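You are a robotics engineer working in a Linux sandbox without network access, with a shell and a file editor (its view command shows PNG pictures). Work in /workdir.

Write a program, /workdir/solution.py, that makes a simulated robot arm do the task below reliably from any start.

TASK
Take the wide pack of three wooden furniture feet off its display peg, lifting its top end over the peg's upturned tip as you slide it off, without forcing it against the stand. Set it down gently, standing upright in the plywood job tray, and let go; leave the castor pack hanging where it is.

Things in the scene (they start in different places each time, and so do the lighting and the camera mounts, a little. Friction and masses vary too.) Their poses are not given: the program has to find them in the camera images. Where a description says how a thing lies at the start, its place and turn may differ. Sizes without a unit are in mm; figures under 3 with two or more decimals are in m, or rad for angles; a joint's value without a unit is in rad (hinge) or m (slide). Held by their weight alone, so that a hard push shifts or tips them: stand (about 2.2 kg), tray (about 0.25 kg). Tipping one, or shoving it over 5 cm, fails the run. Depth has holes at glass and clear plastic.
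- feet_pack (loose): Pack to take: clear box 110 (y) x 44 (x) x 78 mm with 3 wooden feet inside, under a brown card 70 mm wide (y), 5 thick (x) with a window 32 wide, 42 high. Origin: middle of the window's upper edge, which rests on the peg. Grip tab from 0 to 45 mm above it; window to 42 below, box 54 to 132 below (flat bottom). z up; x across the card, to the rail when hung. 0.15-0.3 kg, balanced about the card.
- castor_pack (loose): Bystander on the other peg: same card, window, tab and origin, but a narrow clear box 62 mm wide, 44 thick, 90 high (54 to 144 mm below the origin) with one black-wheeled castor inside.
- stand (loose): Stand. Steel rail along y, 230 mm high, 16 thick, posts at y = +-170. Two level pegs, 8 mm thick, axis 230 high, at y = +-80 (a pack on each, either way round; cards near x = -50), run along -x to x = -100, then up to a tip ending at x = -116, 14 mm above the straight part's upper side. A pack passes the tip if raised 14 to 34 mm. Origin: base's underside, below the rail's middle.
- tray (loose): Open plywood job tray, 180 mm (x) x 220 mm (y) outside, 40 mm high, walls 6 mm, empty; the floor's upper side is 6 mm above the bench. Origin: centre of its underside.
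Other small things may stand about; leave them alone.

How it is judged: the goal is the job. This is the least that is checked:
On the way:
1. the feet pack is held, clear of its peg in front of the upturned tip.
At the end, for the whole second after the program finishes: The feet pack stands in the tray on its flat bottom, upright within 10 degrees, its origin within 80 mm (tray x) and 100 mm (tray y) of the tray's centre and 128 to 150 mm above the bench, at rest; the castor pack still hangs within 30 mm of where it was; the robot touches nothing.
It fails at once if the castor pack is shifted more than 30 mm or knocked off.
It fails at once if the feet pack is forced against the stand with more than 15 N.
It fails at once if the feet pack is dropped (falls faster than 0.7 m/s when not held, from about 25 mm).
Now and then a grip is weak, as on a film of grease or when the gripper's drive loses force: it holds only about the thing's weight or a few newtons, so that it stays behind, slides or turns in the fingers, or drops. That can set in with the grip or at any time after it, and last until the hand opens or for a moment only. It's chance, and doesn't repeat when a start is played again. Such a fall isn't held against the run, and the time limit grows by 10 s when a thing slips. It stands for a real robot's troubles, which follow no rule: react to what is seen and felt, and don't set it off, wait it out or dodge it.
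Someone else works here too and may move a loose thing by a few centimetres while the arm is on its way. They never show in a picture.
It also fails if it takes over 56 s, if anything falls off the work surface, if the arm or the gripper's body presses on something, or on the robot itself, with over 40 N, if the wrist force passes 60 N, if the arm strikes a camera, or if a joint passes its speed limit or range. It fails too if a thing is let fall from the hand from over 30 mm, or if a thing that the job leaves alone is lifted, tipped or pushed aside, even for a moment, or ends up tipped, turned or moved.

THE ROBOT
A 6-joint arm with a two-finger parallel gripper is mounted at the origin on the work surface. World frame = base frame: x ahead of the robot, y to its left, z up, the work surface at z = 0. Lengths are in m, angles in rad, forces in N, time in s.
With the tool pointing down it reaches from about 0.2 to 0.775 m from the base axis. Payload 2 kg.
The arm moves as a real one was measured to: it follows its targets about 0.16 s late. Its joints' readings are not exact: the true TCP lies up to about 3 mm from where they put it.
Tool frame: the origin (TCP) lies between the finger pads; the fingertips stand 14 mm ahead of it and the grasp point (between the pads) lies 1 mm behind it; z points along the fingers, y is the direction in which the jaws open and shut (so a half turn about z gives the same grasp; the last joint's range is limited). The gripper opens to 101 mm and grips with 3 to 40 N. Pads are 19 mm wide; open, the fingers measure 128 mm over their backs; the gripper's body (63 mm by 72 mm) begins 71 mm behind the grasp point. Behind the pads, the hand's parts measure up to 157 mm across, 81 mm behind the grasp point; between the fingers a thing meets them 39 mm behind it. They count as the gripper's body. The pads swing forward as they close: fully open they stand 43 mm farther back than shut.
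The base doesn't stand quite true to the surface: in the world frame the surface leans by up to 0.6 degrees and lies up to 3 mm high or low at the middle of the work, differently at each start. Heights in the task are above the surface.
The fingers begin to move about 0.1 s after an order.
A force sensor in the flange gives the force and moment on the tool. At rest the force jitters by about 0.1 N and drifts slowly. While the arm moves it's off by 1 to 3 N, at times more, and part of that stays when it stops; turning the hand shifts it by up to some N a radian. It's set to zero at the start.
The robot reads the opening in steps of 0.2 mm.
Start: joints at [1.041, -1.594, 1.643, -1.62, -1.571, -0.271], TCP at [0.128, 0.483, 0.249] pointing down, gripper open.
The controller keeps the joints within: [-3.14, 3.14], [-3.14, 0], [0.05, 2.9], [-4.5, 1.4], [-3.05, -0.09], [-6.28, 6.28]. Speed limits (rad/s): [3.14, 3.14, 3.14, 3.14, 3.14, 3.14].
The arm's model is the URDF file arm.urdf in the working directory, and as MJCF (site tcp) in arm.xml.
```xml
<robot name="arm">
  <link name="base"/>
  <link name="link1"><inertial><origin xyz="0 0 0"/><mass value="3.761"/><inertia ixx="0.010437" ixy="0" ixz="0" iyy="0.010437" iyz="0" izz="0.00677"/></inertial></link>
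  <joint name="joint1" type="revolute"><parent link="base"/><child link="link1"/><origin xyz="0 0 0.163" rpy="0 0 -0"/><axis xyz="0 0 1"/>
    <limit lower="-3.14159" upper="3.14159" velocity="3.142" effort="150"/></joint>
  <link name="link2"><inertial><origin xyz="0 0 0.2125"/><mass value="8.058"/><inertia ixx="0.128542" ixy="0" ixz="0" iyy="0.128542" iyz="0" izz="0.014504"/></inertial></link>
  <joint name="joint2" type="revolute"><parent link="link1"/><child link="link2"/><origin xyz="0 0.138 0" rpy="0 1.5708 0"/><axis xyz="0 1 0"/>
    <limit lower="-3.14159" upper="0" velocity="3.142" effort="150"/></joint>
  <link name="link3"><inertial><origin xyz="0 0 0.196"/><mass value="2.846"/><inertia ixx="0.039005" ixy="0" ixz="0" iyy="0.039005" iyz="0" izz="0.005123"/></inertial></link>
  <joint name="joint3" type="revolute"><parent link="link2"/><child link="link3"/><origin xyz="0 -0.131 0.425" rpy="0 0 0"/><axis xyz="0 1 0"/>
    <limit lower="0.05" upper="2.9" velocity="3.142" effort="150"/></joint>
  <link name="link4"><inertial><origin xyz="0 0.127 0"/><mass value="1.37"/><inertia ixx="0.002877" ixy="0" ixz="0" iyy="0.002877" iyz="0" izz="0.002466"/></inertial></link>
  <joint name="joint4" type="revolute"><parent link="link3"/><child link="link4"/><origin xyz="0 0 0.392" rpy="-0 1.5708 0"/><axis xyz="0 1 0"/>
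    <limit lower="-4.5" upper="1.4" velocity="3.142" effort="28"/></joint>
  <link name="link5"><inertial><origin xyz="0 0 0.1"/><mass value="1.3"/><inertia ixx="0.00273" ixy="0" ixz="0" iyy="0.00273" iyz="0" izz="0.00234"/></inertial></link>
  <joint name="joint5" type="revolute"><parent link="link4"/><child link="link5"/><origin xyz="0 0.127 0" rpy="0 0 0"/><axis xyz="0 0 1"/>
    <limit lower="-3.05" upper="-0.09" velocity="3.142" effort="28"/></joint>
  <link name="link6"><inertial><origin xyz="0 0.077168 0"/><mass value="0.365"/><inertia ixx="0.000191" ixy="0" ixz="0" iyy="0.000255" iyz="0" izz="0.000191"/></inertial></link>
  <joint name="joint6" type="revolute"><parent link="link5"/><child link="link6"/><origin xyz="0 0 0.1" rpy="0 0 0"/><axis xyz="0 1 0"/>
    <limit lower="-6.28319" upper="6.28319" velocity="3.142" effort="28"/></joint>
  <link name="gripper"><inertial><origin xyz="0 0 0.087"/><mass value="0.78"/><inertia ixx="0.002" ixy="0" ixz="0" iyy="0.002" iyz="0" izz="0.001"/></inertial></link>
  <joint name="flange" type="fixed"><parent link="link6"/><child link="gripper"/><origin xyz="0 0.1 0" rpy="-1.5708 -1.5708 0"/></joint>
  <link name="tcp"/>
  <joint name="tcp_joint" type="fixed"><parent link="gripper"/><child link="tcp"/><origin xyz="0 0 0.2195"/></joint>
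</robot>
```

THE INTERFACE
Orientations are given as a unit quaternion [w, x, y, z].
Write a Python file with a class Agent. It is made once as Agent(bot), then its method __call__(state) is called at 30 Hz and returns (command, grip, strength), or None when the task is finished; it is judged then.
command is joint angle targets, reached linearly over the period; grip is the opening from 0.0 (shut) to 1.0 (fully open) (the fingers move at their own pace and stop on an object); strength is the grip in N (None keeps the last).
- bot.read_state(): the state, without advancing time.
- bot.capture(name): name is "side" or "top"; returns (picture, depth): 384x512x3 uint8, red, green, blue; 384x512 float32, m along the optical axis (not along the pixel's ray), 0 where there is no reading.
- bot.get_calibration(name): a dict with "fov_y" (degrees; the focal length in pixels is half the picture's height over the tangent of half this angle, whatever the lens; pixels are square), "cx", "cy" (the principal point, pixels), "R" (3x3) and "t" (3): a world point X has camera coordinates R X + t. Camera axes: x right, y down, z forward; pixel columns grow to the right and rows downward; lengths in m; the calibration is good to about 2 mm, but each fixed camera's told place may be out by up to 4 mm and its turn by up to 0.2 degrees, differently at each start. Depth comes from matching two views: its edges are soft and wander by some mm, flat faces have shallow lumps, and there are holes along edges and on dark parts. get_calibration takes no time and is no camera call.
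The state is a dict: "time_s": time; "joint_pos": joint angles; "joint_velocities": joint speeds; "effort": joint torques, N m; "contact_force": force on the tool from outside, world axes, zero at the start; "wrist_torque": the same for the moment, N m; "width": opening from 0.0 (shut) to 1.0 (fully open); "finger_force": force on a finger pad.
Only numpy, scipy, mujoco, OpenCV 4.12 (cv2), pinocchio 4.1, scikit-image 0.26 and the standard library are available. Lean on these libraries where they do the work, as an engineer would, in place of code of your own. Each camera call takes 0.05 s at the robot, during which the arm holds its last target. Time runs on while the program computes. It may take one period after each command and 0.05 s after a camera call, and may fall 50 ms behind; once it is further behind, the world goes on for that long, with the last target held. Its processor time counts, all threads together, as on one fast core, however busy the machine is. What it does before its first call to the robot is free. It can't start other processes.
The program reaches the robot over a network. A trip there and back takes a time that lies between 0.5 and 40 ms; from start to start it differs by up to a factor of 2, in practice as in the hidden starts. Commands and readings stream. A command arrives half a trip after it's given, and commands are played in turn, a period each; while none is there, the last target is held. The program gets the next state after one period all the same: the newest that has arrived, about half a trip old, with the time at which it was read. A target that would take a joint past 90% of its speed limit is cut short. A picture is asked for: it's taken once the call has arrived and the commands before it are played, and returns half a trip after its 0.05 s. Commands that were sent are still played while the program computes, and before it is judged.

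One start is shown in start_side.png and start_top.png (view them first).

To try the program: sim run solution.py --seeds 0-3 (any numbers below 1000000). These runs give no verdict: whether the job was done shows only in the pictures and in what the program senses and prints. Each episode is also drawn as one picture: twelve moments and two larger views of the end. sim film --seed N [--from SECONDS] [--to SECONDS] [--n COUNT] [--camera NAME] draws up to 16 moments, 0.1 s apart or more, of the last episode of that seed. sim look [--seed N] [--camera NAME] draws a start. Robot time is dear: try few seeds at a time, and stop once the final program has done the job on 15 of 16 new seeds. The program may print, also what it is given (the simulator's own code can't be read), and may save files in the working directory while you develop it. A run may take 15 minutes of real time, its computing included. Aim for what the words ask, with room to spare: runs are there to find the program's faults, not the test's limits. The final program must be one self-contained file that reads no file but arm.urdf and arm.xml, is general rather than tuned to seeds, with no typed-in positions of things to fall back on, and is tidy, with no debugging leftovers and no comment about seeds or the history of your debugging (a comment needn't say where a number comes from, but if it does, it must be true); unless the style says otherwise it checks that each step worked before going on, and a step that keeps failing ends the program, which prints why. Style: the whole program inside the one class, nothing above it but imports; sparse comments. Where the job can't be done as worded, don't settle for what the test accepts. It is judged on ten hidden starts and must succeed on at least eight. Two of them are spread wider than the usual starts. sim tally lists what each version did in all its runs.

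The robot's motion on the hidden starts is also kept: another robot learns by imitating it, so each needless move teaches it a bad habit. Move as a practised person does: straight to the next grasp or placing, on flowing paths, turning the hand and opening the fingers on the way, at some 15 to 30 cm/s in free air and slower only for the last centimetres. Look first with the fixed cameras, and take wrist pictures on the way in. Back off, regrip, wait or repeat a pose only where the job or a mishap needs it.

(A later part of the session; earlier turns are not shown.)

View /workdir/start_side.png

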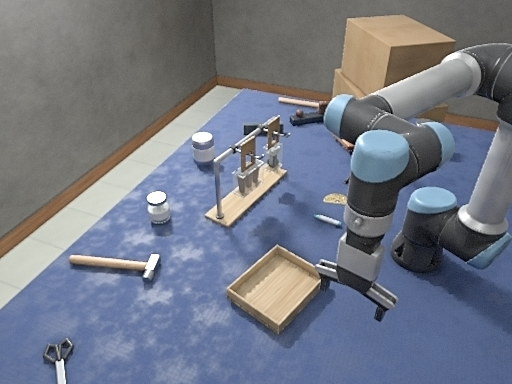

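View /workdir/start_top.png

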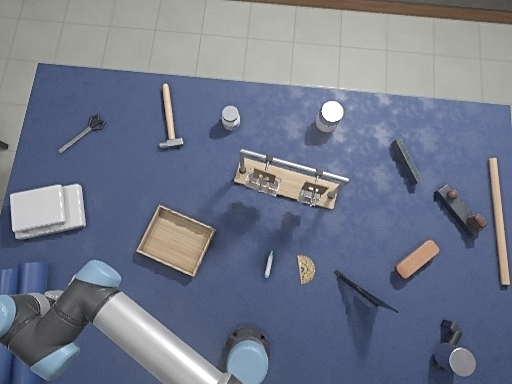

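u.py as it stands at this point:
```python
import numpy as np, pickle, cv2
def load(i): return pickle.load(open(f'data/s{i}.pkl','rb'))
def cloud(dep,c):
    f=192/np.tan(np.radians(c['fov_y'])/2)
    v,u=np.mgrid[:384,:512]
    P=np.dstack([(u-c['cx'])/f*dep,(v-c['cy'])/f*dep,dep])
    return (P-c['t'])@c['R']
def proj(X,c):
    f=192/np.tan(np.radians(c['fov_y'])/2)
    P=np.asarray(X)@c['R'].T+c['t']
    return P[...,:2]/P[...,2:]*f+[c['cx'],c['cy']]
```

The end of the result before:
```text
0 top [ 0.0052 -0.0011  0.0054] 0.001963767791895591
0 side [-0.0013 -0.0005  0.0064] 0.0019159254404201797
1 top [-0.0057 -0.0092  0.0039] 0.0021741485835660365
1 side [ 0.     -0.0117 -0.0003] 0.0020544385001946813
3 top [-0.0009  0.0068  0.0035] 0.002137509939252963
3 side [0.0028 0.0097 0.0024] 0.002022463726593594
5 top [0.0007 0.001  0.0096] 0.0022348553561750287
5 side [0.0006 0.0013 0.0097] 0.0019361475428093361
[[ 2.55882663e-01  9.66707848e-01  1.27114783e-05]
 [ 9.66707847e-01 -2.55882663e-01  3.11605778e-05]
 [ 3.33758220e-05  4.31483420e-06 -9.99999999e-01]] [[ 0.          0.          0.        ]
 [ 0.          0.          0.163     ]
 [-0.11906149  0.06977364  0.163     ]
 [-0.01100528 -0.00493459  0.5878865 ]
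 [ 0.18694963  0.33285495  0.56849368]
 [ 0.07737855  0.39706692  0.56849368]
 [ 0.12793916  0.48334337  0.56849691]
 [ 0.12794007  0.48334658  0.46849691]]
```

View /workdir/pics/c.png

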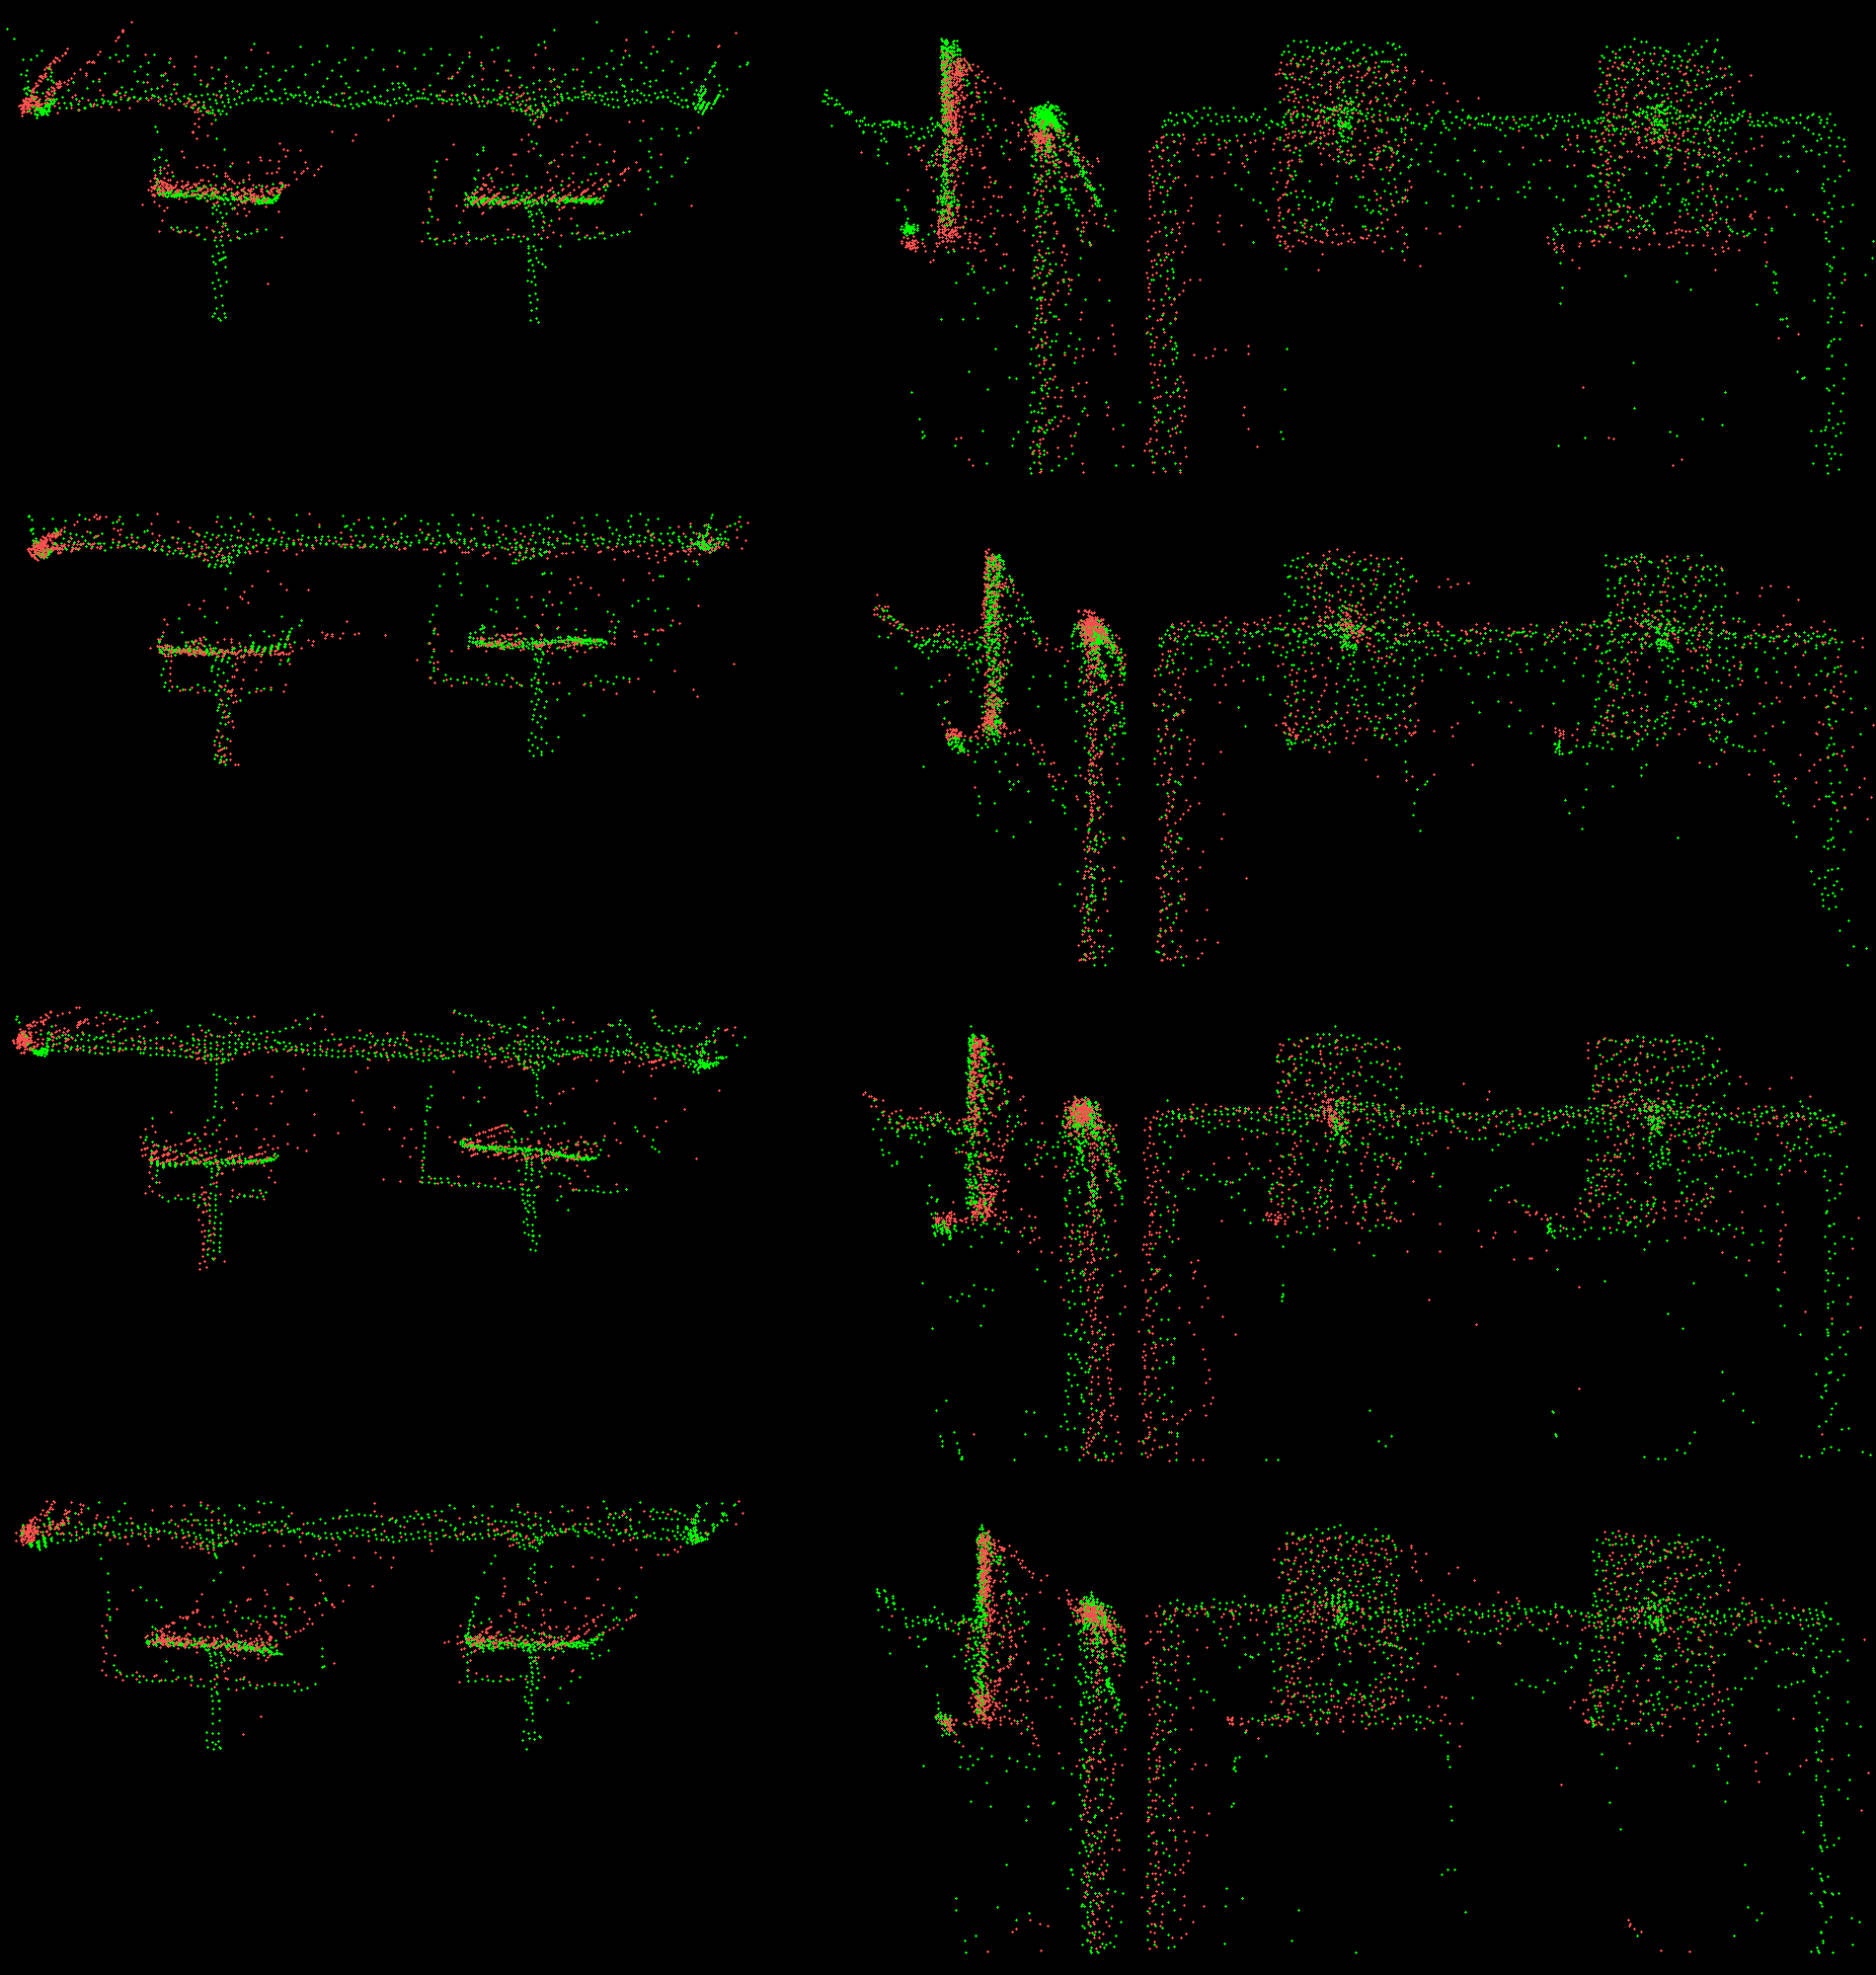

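```bash
cd /workdir; cat > solution.py <<'E'
import cv2
import mujoco
import numpy as np
from scipy.optimize import least_squares
from scipy.spatial.transform import Rotation
from types import SimpleNamespace


class Agent:
    """Takes the feet pack off its peg and stands it in the tray.

    Poses are 4x4 matrices in the bench frame: the world frame levelled to the work surface.
    """

    DT = 1 / 30
    UP = np.array([0.0, 0.0, 1.0])
    FAST, SLOW, CREEP, ACCEL = 0.28, 0.08, 0.012, 0.7
    STROKE, AJAR, FIRM, LIGHT = 0.101, 0.042, 30.0, 10.0
    PEG_TOP, RAISE, CLEAR_X = 0.234, 0.024, -0.195
    PINCH, BOTTOM, FLOOR = 0.024, 0.132, 0.006
    RODS = [((0, -0.17, 0.23), (0, 0.17, 0.23), 0.008)] + [
        rod for s in (-1, 1) for rod in (
            ((0, s * 0.17, 0.04), (0, s * 0.17, 0.23), 0.008),
            ((0, s * 0.08, 0.23), (-0.1, s * 0.08, 0.23), 0.004),
            ((-0.1, s * 0.08, 0.23), (-0.113, s * 0.08, 0.244), 0.004))]

    def __init__(self, bot):
        cv2.setNumThreads(1)
        self.bot = bot
        self.model = mujoco.MjModel.from_xml_path("arm.xml")
        self.data = mujoco.MjData(self.model)
        self.base = np.eye(4)
        self.cameras = {}
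        self.opening, self.strength = self.STROKE, self.FIRM
        self.speed = 0.0
        self.steps = self.job()

    def __call__(self, state):
        self.state = state
        try:
            next(self.steps)
        except StopIteration:
            return None
        except RuntimeError as why:
            print(f"Stopped: {why}")
            return None
        return self.q.copy(), self.opening / self.STROKE, self.strength

    # The job

    def job(self):
        self.q = np.array(self.state["joint_pos"], float)
        self.survey()
        self.target = self.forward(self.q)
        grasp = self.pinch_pose(self.pack)
        over = self.shifted(grasp, 0.085 * self.UP)
        yield from self.move([(over, self.FAST, 0.05), (self.shifted(grasp, 0.04 * self.UP), self.FAST, 0)], end_speed=0.05, opening=self.AJAR)
        self.track_stand(self.look("side"))
        grasp = self.pinch_pose(self.pack)
        yield from self.move([(self.shifted(grasp, 0.035 * self.UP), self.SLOW, 0.01), (grasp, self.SLOW, 0)])
        self.opening = 0.0
        for _ in range(30):
            yield
        out = -self.stand[:3, 0]
        lifted = self.shifted(grasp, self.RAISE * self.UP)
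        yield from self.move([(lifted, self.SLOW, 0.01), (self.shifted(lifted, 0.025 * out), self.SLOW, 0)], end_speed=0.05)
        self.look("side")
        self.look("top")
        clear = self.shifted(lifted, (self.local(self.stand, lifted[:3, 3])[0] - self.CLEAR_X) * out)
        goal = self.pinch_pose(self.tray @ self.pose([0, 0, self.FLOOR + self.BOTTOM]))
        high = self.shifted(goal, (clear[2, 3] - goal[2, 3]) * self.UP)
        yield from self.move([(clear, 0.13, 0.05), (high, self.FAST, 0.07), (self.shifted(goal, 0.04 * self.UP), self.FAST, 0)], end_speed=0.05)
        print(self.tray[:3, 3], self.find_tray(self.look("side").points, self.tray)[:3, 3])
        self.strength = self.LIGHT
        yield from self.move([(self.shifted(goal, 0.007 * self.UP), self.SLOW, 0)], end_speed=self.CREEP)
        f0 = self.state["contact_force"][2]
        yield from self.move([(self.shifted(goal, -0.01 * self.UP), self.CREEP, 0)], stop=lambda: self.state["contact_force"][2] - f0 > 4)
        print("touch", self.hand()[2, 3] - goal[2, 3])
        for _ in range(6):
            yield
        self.opening = self.AJAR
        for _ in range(15):
            yield
        yield from self.move([(self.shifted(goal, 0.07 * self.UP), self.FAST, 0)])
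        self.look("side")
        self.look("top")

    def pinch_pose(self, pack):
        down = np.array([[0, 1, 0, 0], [1, 0, 0, 0], [0, 0, -1, self.PINCH], [0, 0, 0, 1.0]])
        return self.nearest([pack @ self.pose([0, 0, 0], turn) @ down for turn in (0, np.pi)])

    def nearest(self, poses):
        return max(poses, key=lambda pose: np.trace(pose[:3, :3].T @ self.target[:3, :3]))

    # Motion

    def forward(self, q):
        self.data.qpos[:] = q
        mujoco.mj_kinematics(self.model, self.data)
        tool = self.pose(self.data.site_xpos[0])
        tool[:3, :3] = self.data.site_xmat[0].reshape(3, 3)
        return self.base @ tool

    def hand(self):
        return self.forward(self.state["joint_pos"])

    def inverse(self, goal):
        q, jac = self.q.copy(), np.zeros((6, 6))
        for _ in range(30):
            now = self.forward(q)
            turn = Rotation.from_matrix(goal[:3, :3] @ now[:3, :3].T).as_rotvec()
            error = (np.array([goal[:3, 3] - now[:3, 3], turn]) @ self.base[:3, :3]).ravel()
            if np.linalg.norm(error) < 1e-5:
                return q
            mujoco.mj_comPos(self.model, self.data)
            mujoco.mj_jacSite(self.model, self.data, jac[:3], jac[3:], 0)
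            step = jac.T @ np.linalg.solve(jac @ jac.T + 1e-5 * np.eye(6), error)
            q = np.clip(q + step / max(1, 2 * abs(step).max()), *(self.model.jnt_range + [0.02, -0.02]).T)
        return None

    def move(self, legs, end_speed=0.0, opening=None, stop=None):
        """Flows through legs of (pose, speed, corner radius); returns True if stop() cut it short."""
        lever = 0.2
        first = Rotation.from_matrix(self.target[:3, :3])
        knots = np.array([np.r_[p[:3, 3], lever * (Rotation.from_matrix(p[:3, :3]) * first.inv()).as_rotvec()]
                          for p in [self.target] + [leg[0] for leg in legs]])
        path, caps = [knots[:1]], [legs[0][1]]
        u = np.linspace(0, 1, 41)[1:, None]
        for i, (_, speed, radius) in enumerate(legs, 1):
            last, corner = path[-1][-1], knots[i]
            back, on = last - corner, knots[min(i + 1, len(legs))] - corner
            enter = corner + back * min(1, radius / (np.linalg.norm(back) + 1e-9))
            leave = corner + on * min(1 if i + 1 == len(legs) else 0.5, radius / (np.linalg.norm(on) + 1e-9))
            path += [last + u * (enter - last), (1 - u) ** 2 * enter + 2 * u * (1 - u) * corner + u ** 2 * leave]
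            caps += [speed] * len(u) + list(np.linspace(speed, legs[min(i, len(legs) - 1)][1], len(u)))
        path = np.vstack(path)
        keep = np.r_[True, np.linalg.norm(np.diff(path, axis=0), axis=1) > 1e-7]
        path, v = path[keep], np.array(caps)[keep]
        if len(path) < 3:
            return False
        ds = np.linalg.norm(np.diff(path, axis=0), axis=1)
        bend = np.linalg.norm(np.diff(np.diff(path, axis=0) / ds[:, None], axis=0), axis=1) / ds[1:]
        v[1:-1] = np.minimum(v[1:-1], np.sqrt(self.ACCEL / (bend + 1e-9)))
        v[0], v[-1] = self.speed, end_speed
        for i in range(len(ds)):
            v[i + 1] = min(v[i + 1], np.sqrt(v[i] ** 2 + 2 * self.ACCEL * ds[i]))
        for i in reversed(range(len(ds))):
            v[i] = min(v[i], np.sqrt(v[i + 1] ** 2 + 2 * self.ACCEL * ds[i]))
        times = np.r_[0, np.cumsum(2 * ds / (v[1:] + v[:-1]))]
        ticks = np.linspace(0, times[-1], max(1, round(times[-1] / self.DT)) + 1)[1:]
        widths = np.interp(ticks, [0, 0.7 * times[-1]], [self.opening, self.opening if opening is None else opening])
        self.speed = 0.0
        for point, width in zip(np.array([np.interp(ticks, times, axis) for axis in path.T]).T, widths):
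            if stop and stop():
                return True
            goal = self.pose(point[:3])
            goal[:3, :3] = (Rotation.from_rotvec(point[3:] / lever) * first).as_matrix()
            q = self.inverse(goal)
            if q is None:
                raise RuntimeError("the path leaves the arm's reach")
            self.q, self.target, self.opening = q, goal, width
            yield
        self.speed = v[-1]
        return False

    # Vision

    def survey(self):
        depths, levels = {}, []
        for name in ("top", "side"):
            cal = self.bot.get_calibration(name)
            depths[name] = depth = self.bot.capture(name)[1]
            focal = depth.shape[0] / 2 / np.tan(np.radians(cal["fov_y"]) / 2)
            rows, cols = np.indices(depth.shape)
            rays = np.dstack([(cols - cal["cx"]) / focal, (rows - cal["cy"]) / focal, np.ones(depth.shape)])
            mount = np.linalg.inv(np.vstack([np.c_[cal["R"], cal["t"]], [0, 0, 0, 1]]))
            p = self.placed(mount, (rays * depth[..., None])[::5, ::5].reshape(-1, 3))
            p = p[(abs(p[:, 2]) < 0.02) & (p[:, 0] > 0.15) & (np.hypot(p[:, 0], p[:, 1]) < 0.85)]
            plane = np.c_[p[:, :2], np.ones(len(p))]
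            levels.append(least_squares(lambda a: plane @ a - p[:, 2], np.zeros(3), lambda a: plane.copy(),
                                        loss="soft_l1", f_scale=0.001, ftol=1e-4).x)
            self.cameras[name] = SimpleNamespace(pose=self.levelling(levels[-1]) @ mount, rays=rays, focal=focal,
                                                 centre=np.array([cal["cx"], cal["cy"]]))
        self.base = self.levelling(np.mean(levels, axis=0))

        # The cameras' mounts are a little off: shift both until they agree on the stand.
        views = [self.view(name, depth) for name, depth in depths.items()]
        stands = [self.find_stand(views[0])]
        stands.append(self.find_stand(views[1], stands[0]))
        self.stand = self.shifted(stands[0], 0.4 * (stands[1] - stands[0])[:3, 3])
        for view, stand in zip(views, stands):
            error = (self.stand - stand)[:3, 3]
            view.camera.pose[:3, 3] += error
            view.points += error

        packs = {y: self.find_card(views[0], y) for y in (-0.08, 0.08)}
        wings = self.grid([-0.015, 0, 0.015], [-0.048, -0.042, 0.042, 0.048], np.linspace(-0.125, -0.06, 8))
        empty = {y: np.mean([self.probe(view, self.placed(pack, wings)) > 0.015 for view in views])
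                 for y, pack in packs.items()}
        self.peg_y = min(empty, key=empty.get)
        if empty[-self.peg_y] - empty[self.peg_y] < 0.1:
            raise RuntimeError("cannot tell the wide pack from the narrow one")
        self.pack, self.castor = packs[self.peg_y], packs[-self.peg_y]
        self.side_stand, self.side_pack = self.find_stand(views[1], self.stand), self.find_card(views[1], self.peg_y)
        self.scene = np.vstack([view.points for view in views])
        self.tray = self.find_tray(self.scene)
        self.dbg = empty, stands

    def track_stand(self, view):
        stand = self.find_stand(view, self.stand)
        print("stand", (stand - self.side_stand)[:2, 3].round(4))
        if self.apart(stand, self.side_stand) > 0.006:
            self.stand = stand @ np.linalg.inv(self.side_stand) @ self.stand
        pack = self.find_card(view, self.peg_y)
        print("pack", (pack - self.side_pack)[:2, 3].round(4))
        if self.apart(pack, self.side_pack) > 0.008:
            self.pack = pack

    def look(self, name):
        return self.view(name, self.bot.capture(name)[1])

    def view(self, name, depth):
        """A depth picture with its points above the bench, less the arm and the smear behind edges."""
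        camera = self.cameras[name]
        hand = self.forward(self.bot.read_state()["joint_pos"])
        front = cv2.erode(np.where(depth > 0, depth, 9).astype(np.float32), np.ones((3, 3), np.uint8))
        height = depth * (camera.rays @ camera.pose[2, :3]) + camera.pose[2, 3]
        good = (depth > 0) & (depth - front < 0.022) & (height > 0.012) & (height < 0.33)
        p = self.placed(camera.pose, camera.rays[good] * depth[good, None])
        p = p[abs(np.hypot(p[:, 0], p[:, 1]) - 0.6) < 0.42]
        joints = self.placed(self.base, self.data.xpos)
        p = p[self.rod_distance(p, joints[2], self.placed(self.base, self.data.xipos[2])) > 0.09]
        x, y, z = self.local(hand, p).T
        fingers = (abs(x) < 0.018) & (abs(y) < 0.022 + self.state["width"] * self.STROKE / 2) & (z < 0.018)
        body = (abs(x) < 0.05) & (abs(y) < 0.09) & (z < -0.03)
        return SimpleNamespace(camera=camera, depth=depth, points=p[~fingers & ~body], hand=hand)

    def probe(self, view, points):
        """How far behind each point the camera sees a surface; NaN where depth has a hole."""
        p = self.local(view.camera.pose, points)
        pixel = np.rint(p[..., :2] / p[..., 2:] * view.camera.focal + view.camera.centre).astype(int)
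        rows, cols = view.depth.shape
        seen = view.depth[pixel[..., 1].clip(0, rows - 1), pixel[..., 0].clip(0, cols - 1)]
        return np.where(seen > 0, seen - p[..., 2], np.nan)

    def match(self, points, solid, hollow, yaws, near):
        """Plan-view pose that puts the most points under `solid` and the fewest under `hollow`."""
        cell, half = 0.008, 24
        centre, size = (np.zeros(2), 250) if near is None else (near[:2, 3], 76)
        corner = centre - cell * size / 2
        edges = [c + cell * (np.arange(size + 1) - 0.5) for c in corner]
        plan = (np.histogram2d(points[:, 0], points[:, 1], edges)[0] > 0).astype(np.float32)
        plan = cv2.GaussianBlur(plan, (3, 3), 0)
        found = []
        for yaw in yaws if near is None else self.yaw(near) + np.linspace(-0.4, 0.4, 11):
            kernel = np.zeros((2 * half + 1,) * 2, np.float32)
            for shape, weight in ((solid, 1), (hollow, -1)):
                cells = np.rint(self.placed(self.pose([0, 0, 0], yaw), shape)[:, :2] / cell).astype(int) + half
                np.add.at(kernel, tuple(cells.T), weight / len(shape))
            _, score, _, (j, i) = cv2.minMaxLoc(cv2.matchTemplate(plan, kernel, cv2.TM_CCORR))
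            found.append((score, *(corner + cell * (np.array([i, j]) + half)), yaw))
        _, x, y, yaw = max(found)
        return self.pose([x, y, 0], yaw)

    def fit(self, name, pose, points, distance, least):
        """Refines a pose in x, y and yaw so that at least `least` points lie on the thing's surface."""
        p = self.local(pose, points)
        p = p[np.hypot(p[:, 0], p[:, 1]) < 0.21]
        p = p[abs(distance(p)) < 0.014]
        p = p[::1 + len(p) // 700]
        if len(p) >= least:
            best = least_squares(lambda a: distance(self.local(self.pose([a[0], a[1], 0], 10 * a[2]), p)),
                                 np.zeros(3), loss="soft_l1", f_scale=0.001, ftol=1e-3, max_nfev=15)
            if np.sum(abs(best.fun) < 0.004) >= least:
                return pose @ self.pose([*best.x[:2], 0], 10 * best.x[2])
        raise RuntimeError(f"cannot see the {name}")

    def find_stand(self, view, near=None):
        p = view.points[view.points[:, 2] > 0.06]
        along, out = np.linspace(-0.17, 0.17, 40), np.linspace(0.02, 0.11, 10)
        solid = np.vstack([self.grid(0, along, 0), self.grid(-out, [-0.08, 0.08], 0),
                           self.grid(-0.05, along[abs(abs(along) - 0.08) < 0.035], 0)])
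        hollow = np.vstack([self.grid(0.04, along, 0), self.grid(-out[2:], [-0.15, 0, 0.15], 0)])
        rough = self.match(p[abs(p[:, 2] - 0.235) < 0.02], solid, hollow, np.arange(0, 2 * np.pi, 0.08), near)
        x, y, _ = self.local(rough, p).T
        p = p[(abs(x + 0.05) > 0.03) | (abs(y) > 0.14)]

        # Seen surfaces lie a little nearer the camera than the rods' axes.
        rays = p - view.camera.pose[:3, 3]
        p = p + 0.003 * rays / np.linalg.norm(rays, axis=1)[:, None]
        return self.fit("stand", rough, p, self.stand_distance, 30)

    def stand_distance(self, p):
        return np.min([self.rod_distance(p, a, b) for a, b, _ in self.RODS], axis=0)

    def find_card(self, view, peg_y):
        peg = self.stand @ self.pose([0, peg_y, self.PEG_TOP])
        x, y, z = self.local(peg, view.points).T
        card = ((x > -0.115) & (x < -0.012) & (abs(y) < 0.045) & (abs(z) < 0.046)
                & ((z > 0.016) | ((abs(y) > 0.012) & (x < -0.018))))
        if card.sum() < 15:
            raise RuntimeError("cannot see the card")
        rough = peg @ self.pose([np.median(x[card]), 0, 0])
        anchor = 1 + card.sum() // 10
        yaw = np.polyfit(y[card], x[card], 1)[0]
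        best = least_squares(lambda a: np.r_[x[card] - a[0] + a[1] * y[card], 0.01 * a[1]], [np.median(x[card]), 0],
                             loss="cauchy", f_scale=0.002).x
        return peg @ self.pose([best[0] + 0.002, 0, 0], np.arctan(best[1]))

    def find_tray(self, points, near=None):
        def walls(p):
            return np.maximum(abs(p[:, 0]) - 0.087, abs(p[:, 1]) - 0.107)

        rim = points[abs(points[:, 2] - 0.038) < 0.01]
        u = np.linspace(-1, 1, 25)
        solid = np.vstack([self.grid(0.087 * u, [-0.107, 0.107], 0), self.grid([-0.087, 0.087], 0.107 * u, 0)])
        rough = self.match(rim, solid, self.grid(0.065 * u, 0.085 * u, 0), np.arange(0, np.pi, 0.08), near)
        return self.fit("tray", rough, rim, walls, 100)

    # Geometry

    @staticmethod
    def pose(position, yaw=0.0):
        c, s = np.cos(yaw), np.sin(yaw)
        return np.array([[c, -s, 0, position[0]], [s, c, 0, position[1]], [0, 0, 1, position[2]], [0, 0, 0, 1]])

    def shifted(self, pose, by):
        return self.pose(by) @ pose

    def levelling(self, plane):
        level = self.pose([0, 0, -plane[2]])
        level[:3, :3] = Rotation.from_rotvec([-plane[1], plane[0], 0]).as_matrix()
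        return level

    @staticmethod
    def yaw(pose):
        return np.arctan2(pose[1, 0], pose[0, 0])

    @staticmethod
    def apart(a, b):
        return np.linalg.norm((a - b)[:3] * [0.07, 0.07, 0.07, 1])

    @staticmethod
    def placed(pose, points):
        return points @ pose[:3, :3].T + pose[:3, 3]

    @staticmethod
    def local(pose, points):
        return (points - pose[:3, 3]) @ pose[:3, :3]

    @staticmethod
    def grid(x, y, z):
        return np.stack(np.meshgrid(x, y, z), axis=-1).reshape(-1, 3).astype(float)

    @staticmethod
    def rod_distance(points, a, b):
        axis, offset = np.subtract(b, a), points - a
        share = np.clip(offset @ axis / (axis @ axis + 1e-12), 0, 1)
        return np.linalg.norm(offset - share[:, None] * axis, axis=1)
E
cat > hook.py <<'E'


import pickle as _p, time as _t
_Base = Agent
class Agent(_Base):
    def __init__(s, bot):
        s.log=[]; s.caps=[]; outer=s
        class B:
            read_state=staticmethod(bot.read_state); get_calibration=staticmethod(bot.get_calibration)
            @staticmethod
            def capture(n):
                r=bot.capture(n); outer.caps.append((n,r,bot.read_state())); return r
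        super().__init__(B); s.real=bot
    def tamper(s, st, r): return r
    def __call__(s, st):
        try: r=super().__call__(st)
        except Exception:
            import traceback; print(traceback.format_exc()); r=None
        g=s.steps; names=[]
        while g is not None and getattr(g,'gi_frame',None): names.append(g.gi_code.co_name); g=g.gi_yieldfrom
        s.log.append((st,r,getattr(s,'target',None),s.hand(),'/'.join(names[1:])))
        if r is None:
            cal={n:s.real.get_calibration(n) for n in ('top','side')}
            tag='%05d'%(abs(cal['top']['t'][1])*1e8%1e5)
            _p.dump(dict(log=s.log,caps=s.caps,cal=cal),open(f'data/r{tag}.pkl','wb')); print('log',tag,'t',st['time_s'])
            return None
        return s.tamper(st,r)
E
cat > off.py <<'E'
from u import *
import time, sys
from solution import Agent
np.set_printoptions(precision=4,suppress=True,linewidth=200)
for i in range(8):
  d=load(i)
  for k in range(2):
    class B:
        read_state=lambda:d['state']; get_calibration=lambda n:d[n+'_cal']; capture=lambda n:d[n][k]
    a=Agent(B); a.state=d['state']; t=time.process_time(); a.survey(); t=time.process_time()-t
    f=lambda T:np.r_[T[:2,3],a.yaw(T)]; inv=np.linalg.inv
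    print(i,'%.2f'%t,f(a.stand),f(inv(a.dbg[1][0])@a.dbg[1][1]),np.array(list(a.dbg[0].values())),f(inv(a.stand)@a.pack),f(inv(a.pack)@a.side_pack),f(a.tray))
E
OMP_NUM_THREADS=1 python off.py
```

```text
0 0.10 [ 0.6619 -0.1846 -0.247 ] [0.0005 0.002  0.0052] [0.     0.6979] [-0.0505 -0.08    0.0009] [ 0.0015 -0.      0.0475] [0.5136 0.4423 0.3707]
0 0.10 [ 0.6617 -0.1847 -0.2502] [-0.0005  0.0012 -0.0008] [0.0052 0.6979] [-0.05   -0.08    0.0125] [ 0.0029 -0.      0.0388] [0.5141 0.4422 0.3723]
1 0.11 [ 0.7132 -0.0348  0.2277] [-0.0033 -0.0048 -0.0132] [0.     0.4479] [-0.0504 -0.08    0.0181] [ 0.0014 -0.     -0.0573] [0.3788 0.3145 2.7738]
1 0.11 [ 0.7133 -0.0349  0.2298] [-0.0024 -0.0037 -0.0135] [0.     0.4062] [-0.0505 -0.08   -0.0023] [0.0021 0.     0.0409] [0.3787 0.3143 2.7738]
2 0.10 [ 0.64   -0.1122 -0.2038] [-0.0008  0.0043 -0.0036] [0.     0.6823] [-0.0524 -0.08   -0.0694] [0.0014 0.0001 0.043 ] [0.4671 0.41   0.4607]
2 0.10 [ 0.6399 -0.1126 -0.2057] [-0.0014  0.0034 -0.0009] [0.     0.6771] [-0.0537 -0.08   -0.066 ] [0.0028 0.0002 0.0317] [0.4672 0.4104 0.4551]
3 0.11 [ 0.5743 -0.0855  0.0402] [ 0.0012  0.003  -0.01  ] [0.     0.4375] [-0.0482 -0.08   -0.0871] [-0.0013 -0.0001 -0.0028] [0.4042 0.4184 2.9215]
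3 0.11 [ 0.5748 -0.0854  0.0387] [ 0.0017  0.0023 -0.006 ] [0.     0.4948] [-0.048  -0.08   -0.0561] [-0.0001 -0.     -0.0212] [0.4041 0.4183 2.923 ]
4 0.10 [ 0.6918 -0.1701 -0.2081] [ 0.0099 -0.003   0.0045] [0.     0.6667] [-0.0446 -0.08   -0.0776] [-0.0005 -0.     -0.007 ] [0.4853 0.4019 0.4696]
4 0.10 [ 0.6919 -0.17   -0.2058] [ 0.0092 -0.0035 -0.006 ] [0.0052 0.6719] [-0.0443 -0.08   -0.0454] [ 0.0002  0.     -0.0135] [0.4853 0.4014 0.4664]
5 0.11 [ 0.6494 -0.1502 -0.1098] [0.0016 0.0001 0.0003] [0.4635 0.    ] [-0.0554  0.08   -0.0745] [0.0006 0.     0.0534] [0.5521 0.3408 3.032 ]
5 0.10 [ 0.6495 -0.1503 -0.1156] [0.0006 0.0009 0.0048] [0.474 0.   ] [-0.0566  0.08   -0.0735] [0.0019 0.0001 0.0548] [0.5523 0.3406 3.033 ]
6 0.11 [ 0.6388 -0.1205 -0.0599] [-0.0019  0.004  -0.0152] [0.3698 0.    ] [-0.044   0.08   -0.0438] [0.0003 0.     0.039 ] [0.4533 0.4429 2.6872]
6 0.11 [ 0.6389 -0.1207 -0.0577] [-0.0023  0.0039 -0.012 ] [0.3802 0.    ] [-0.0439  0.08   -0.0628] [0.001  0.0001 0.0995] [0.4533 0.4426 2.6817]
7 0.10 [ 0.7026 -0.1426 -0.1379] [-0.0006  0.0019 -0.006 ] [0.     0.6146] [-0.0463 -0.08    0.0335] [ 0.0005 -0.      0.0451] [0.3407 0.4001 0.5031]
7 0.10 [ 0.7027 -0.1429 -0.1384] [-0.0003  0.0012 -0.003 ] [0.     0.6562] [-0.0459 -0.08    0.0725] [-0.0005  0.     -0.0124] [0.3404 0.4003 0.5012]
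```

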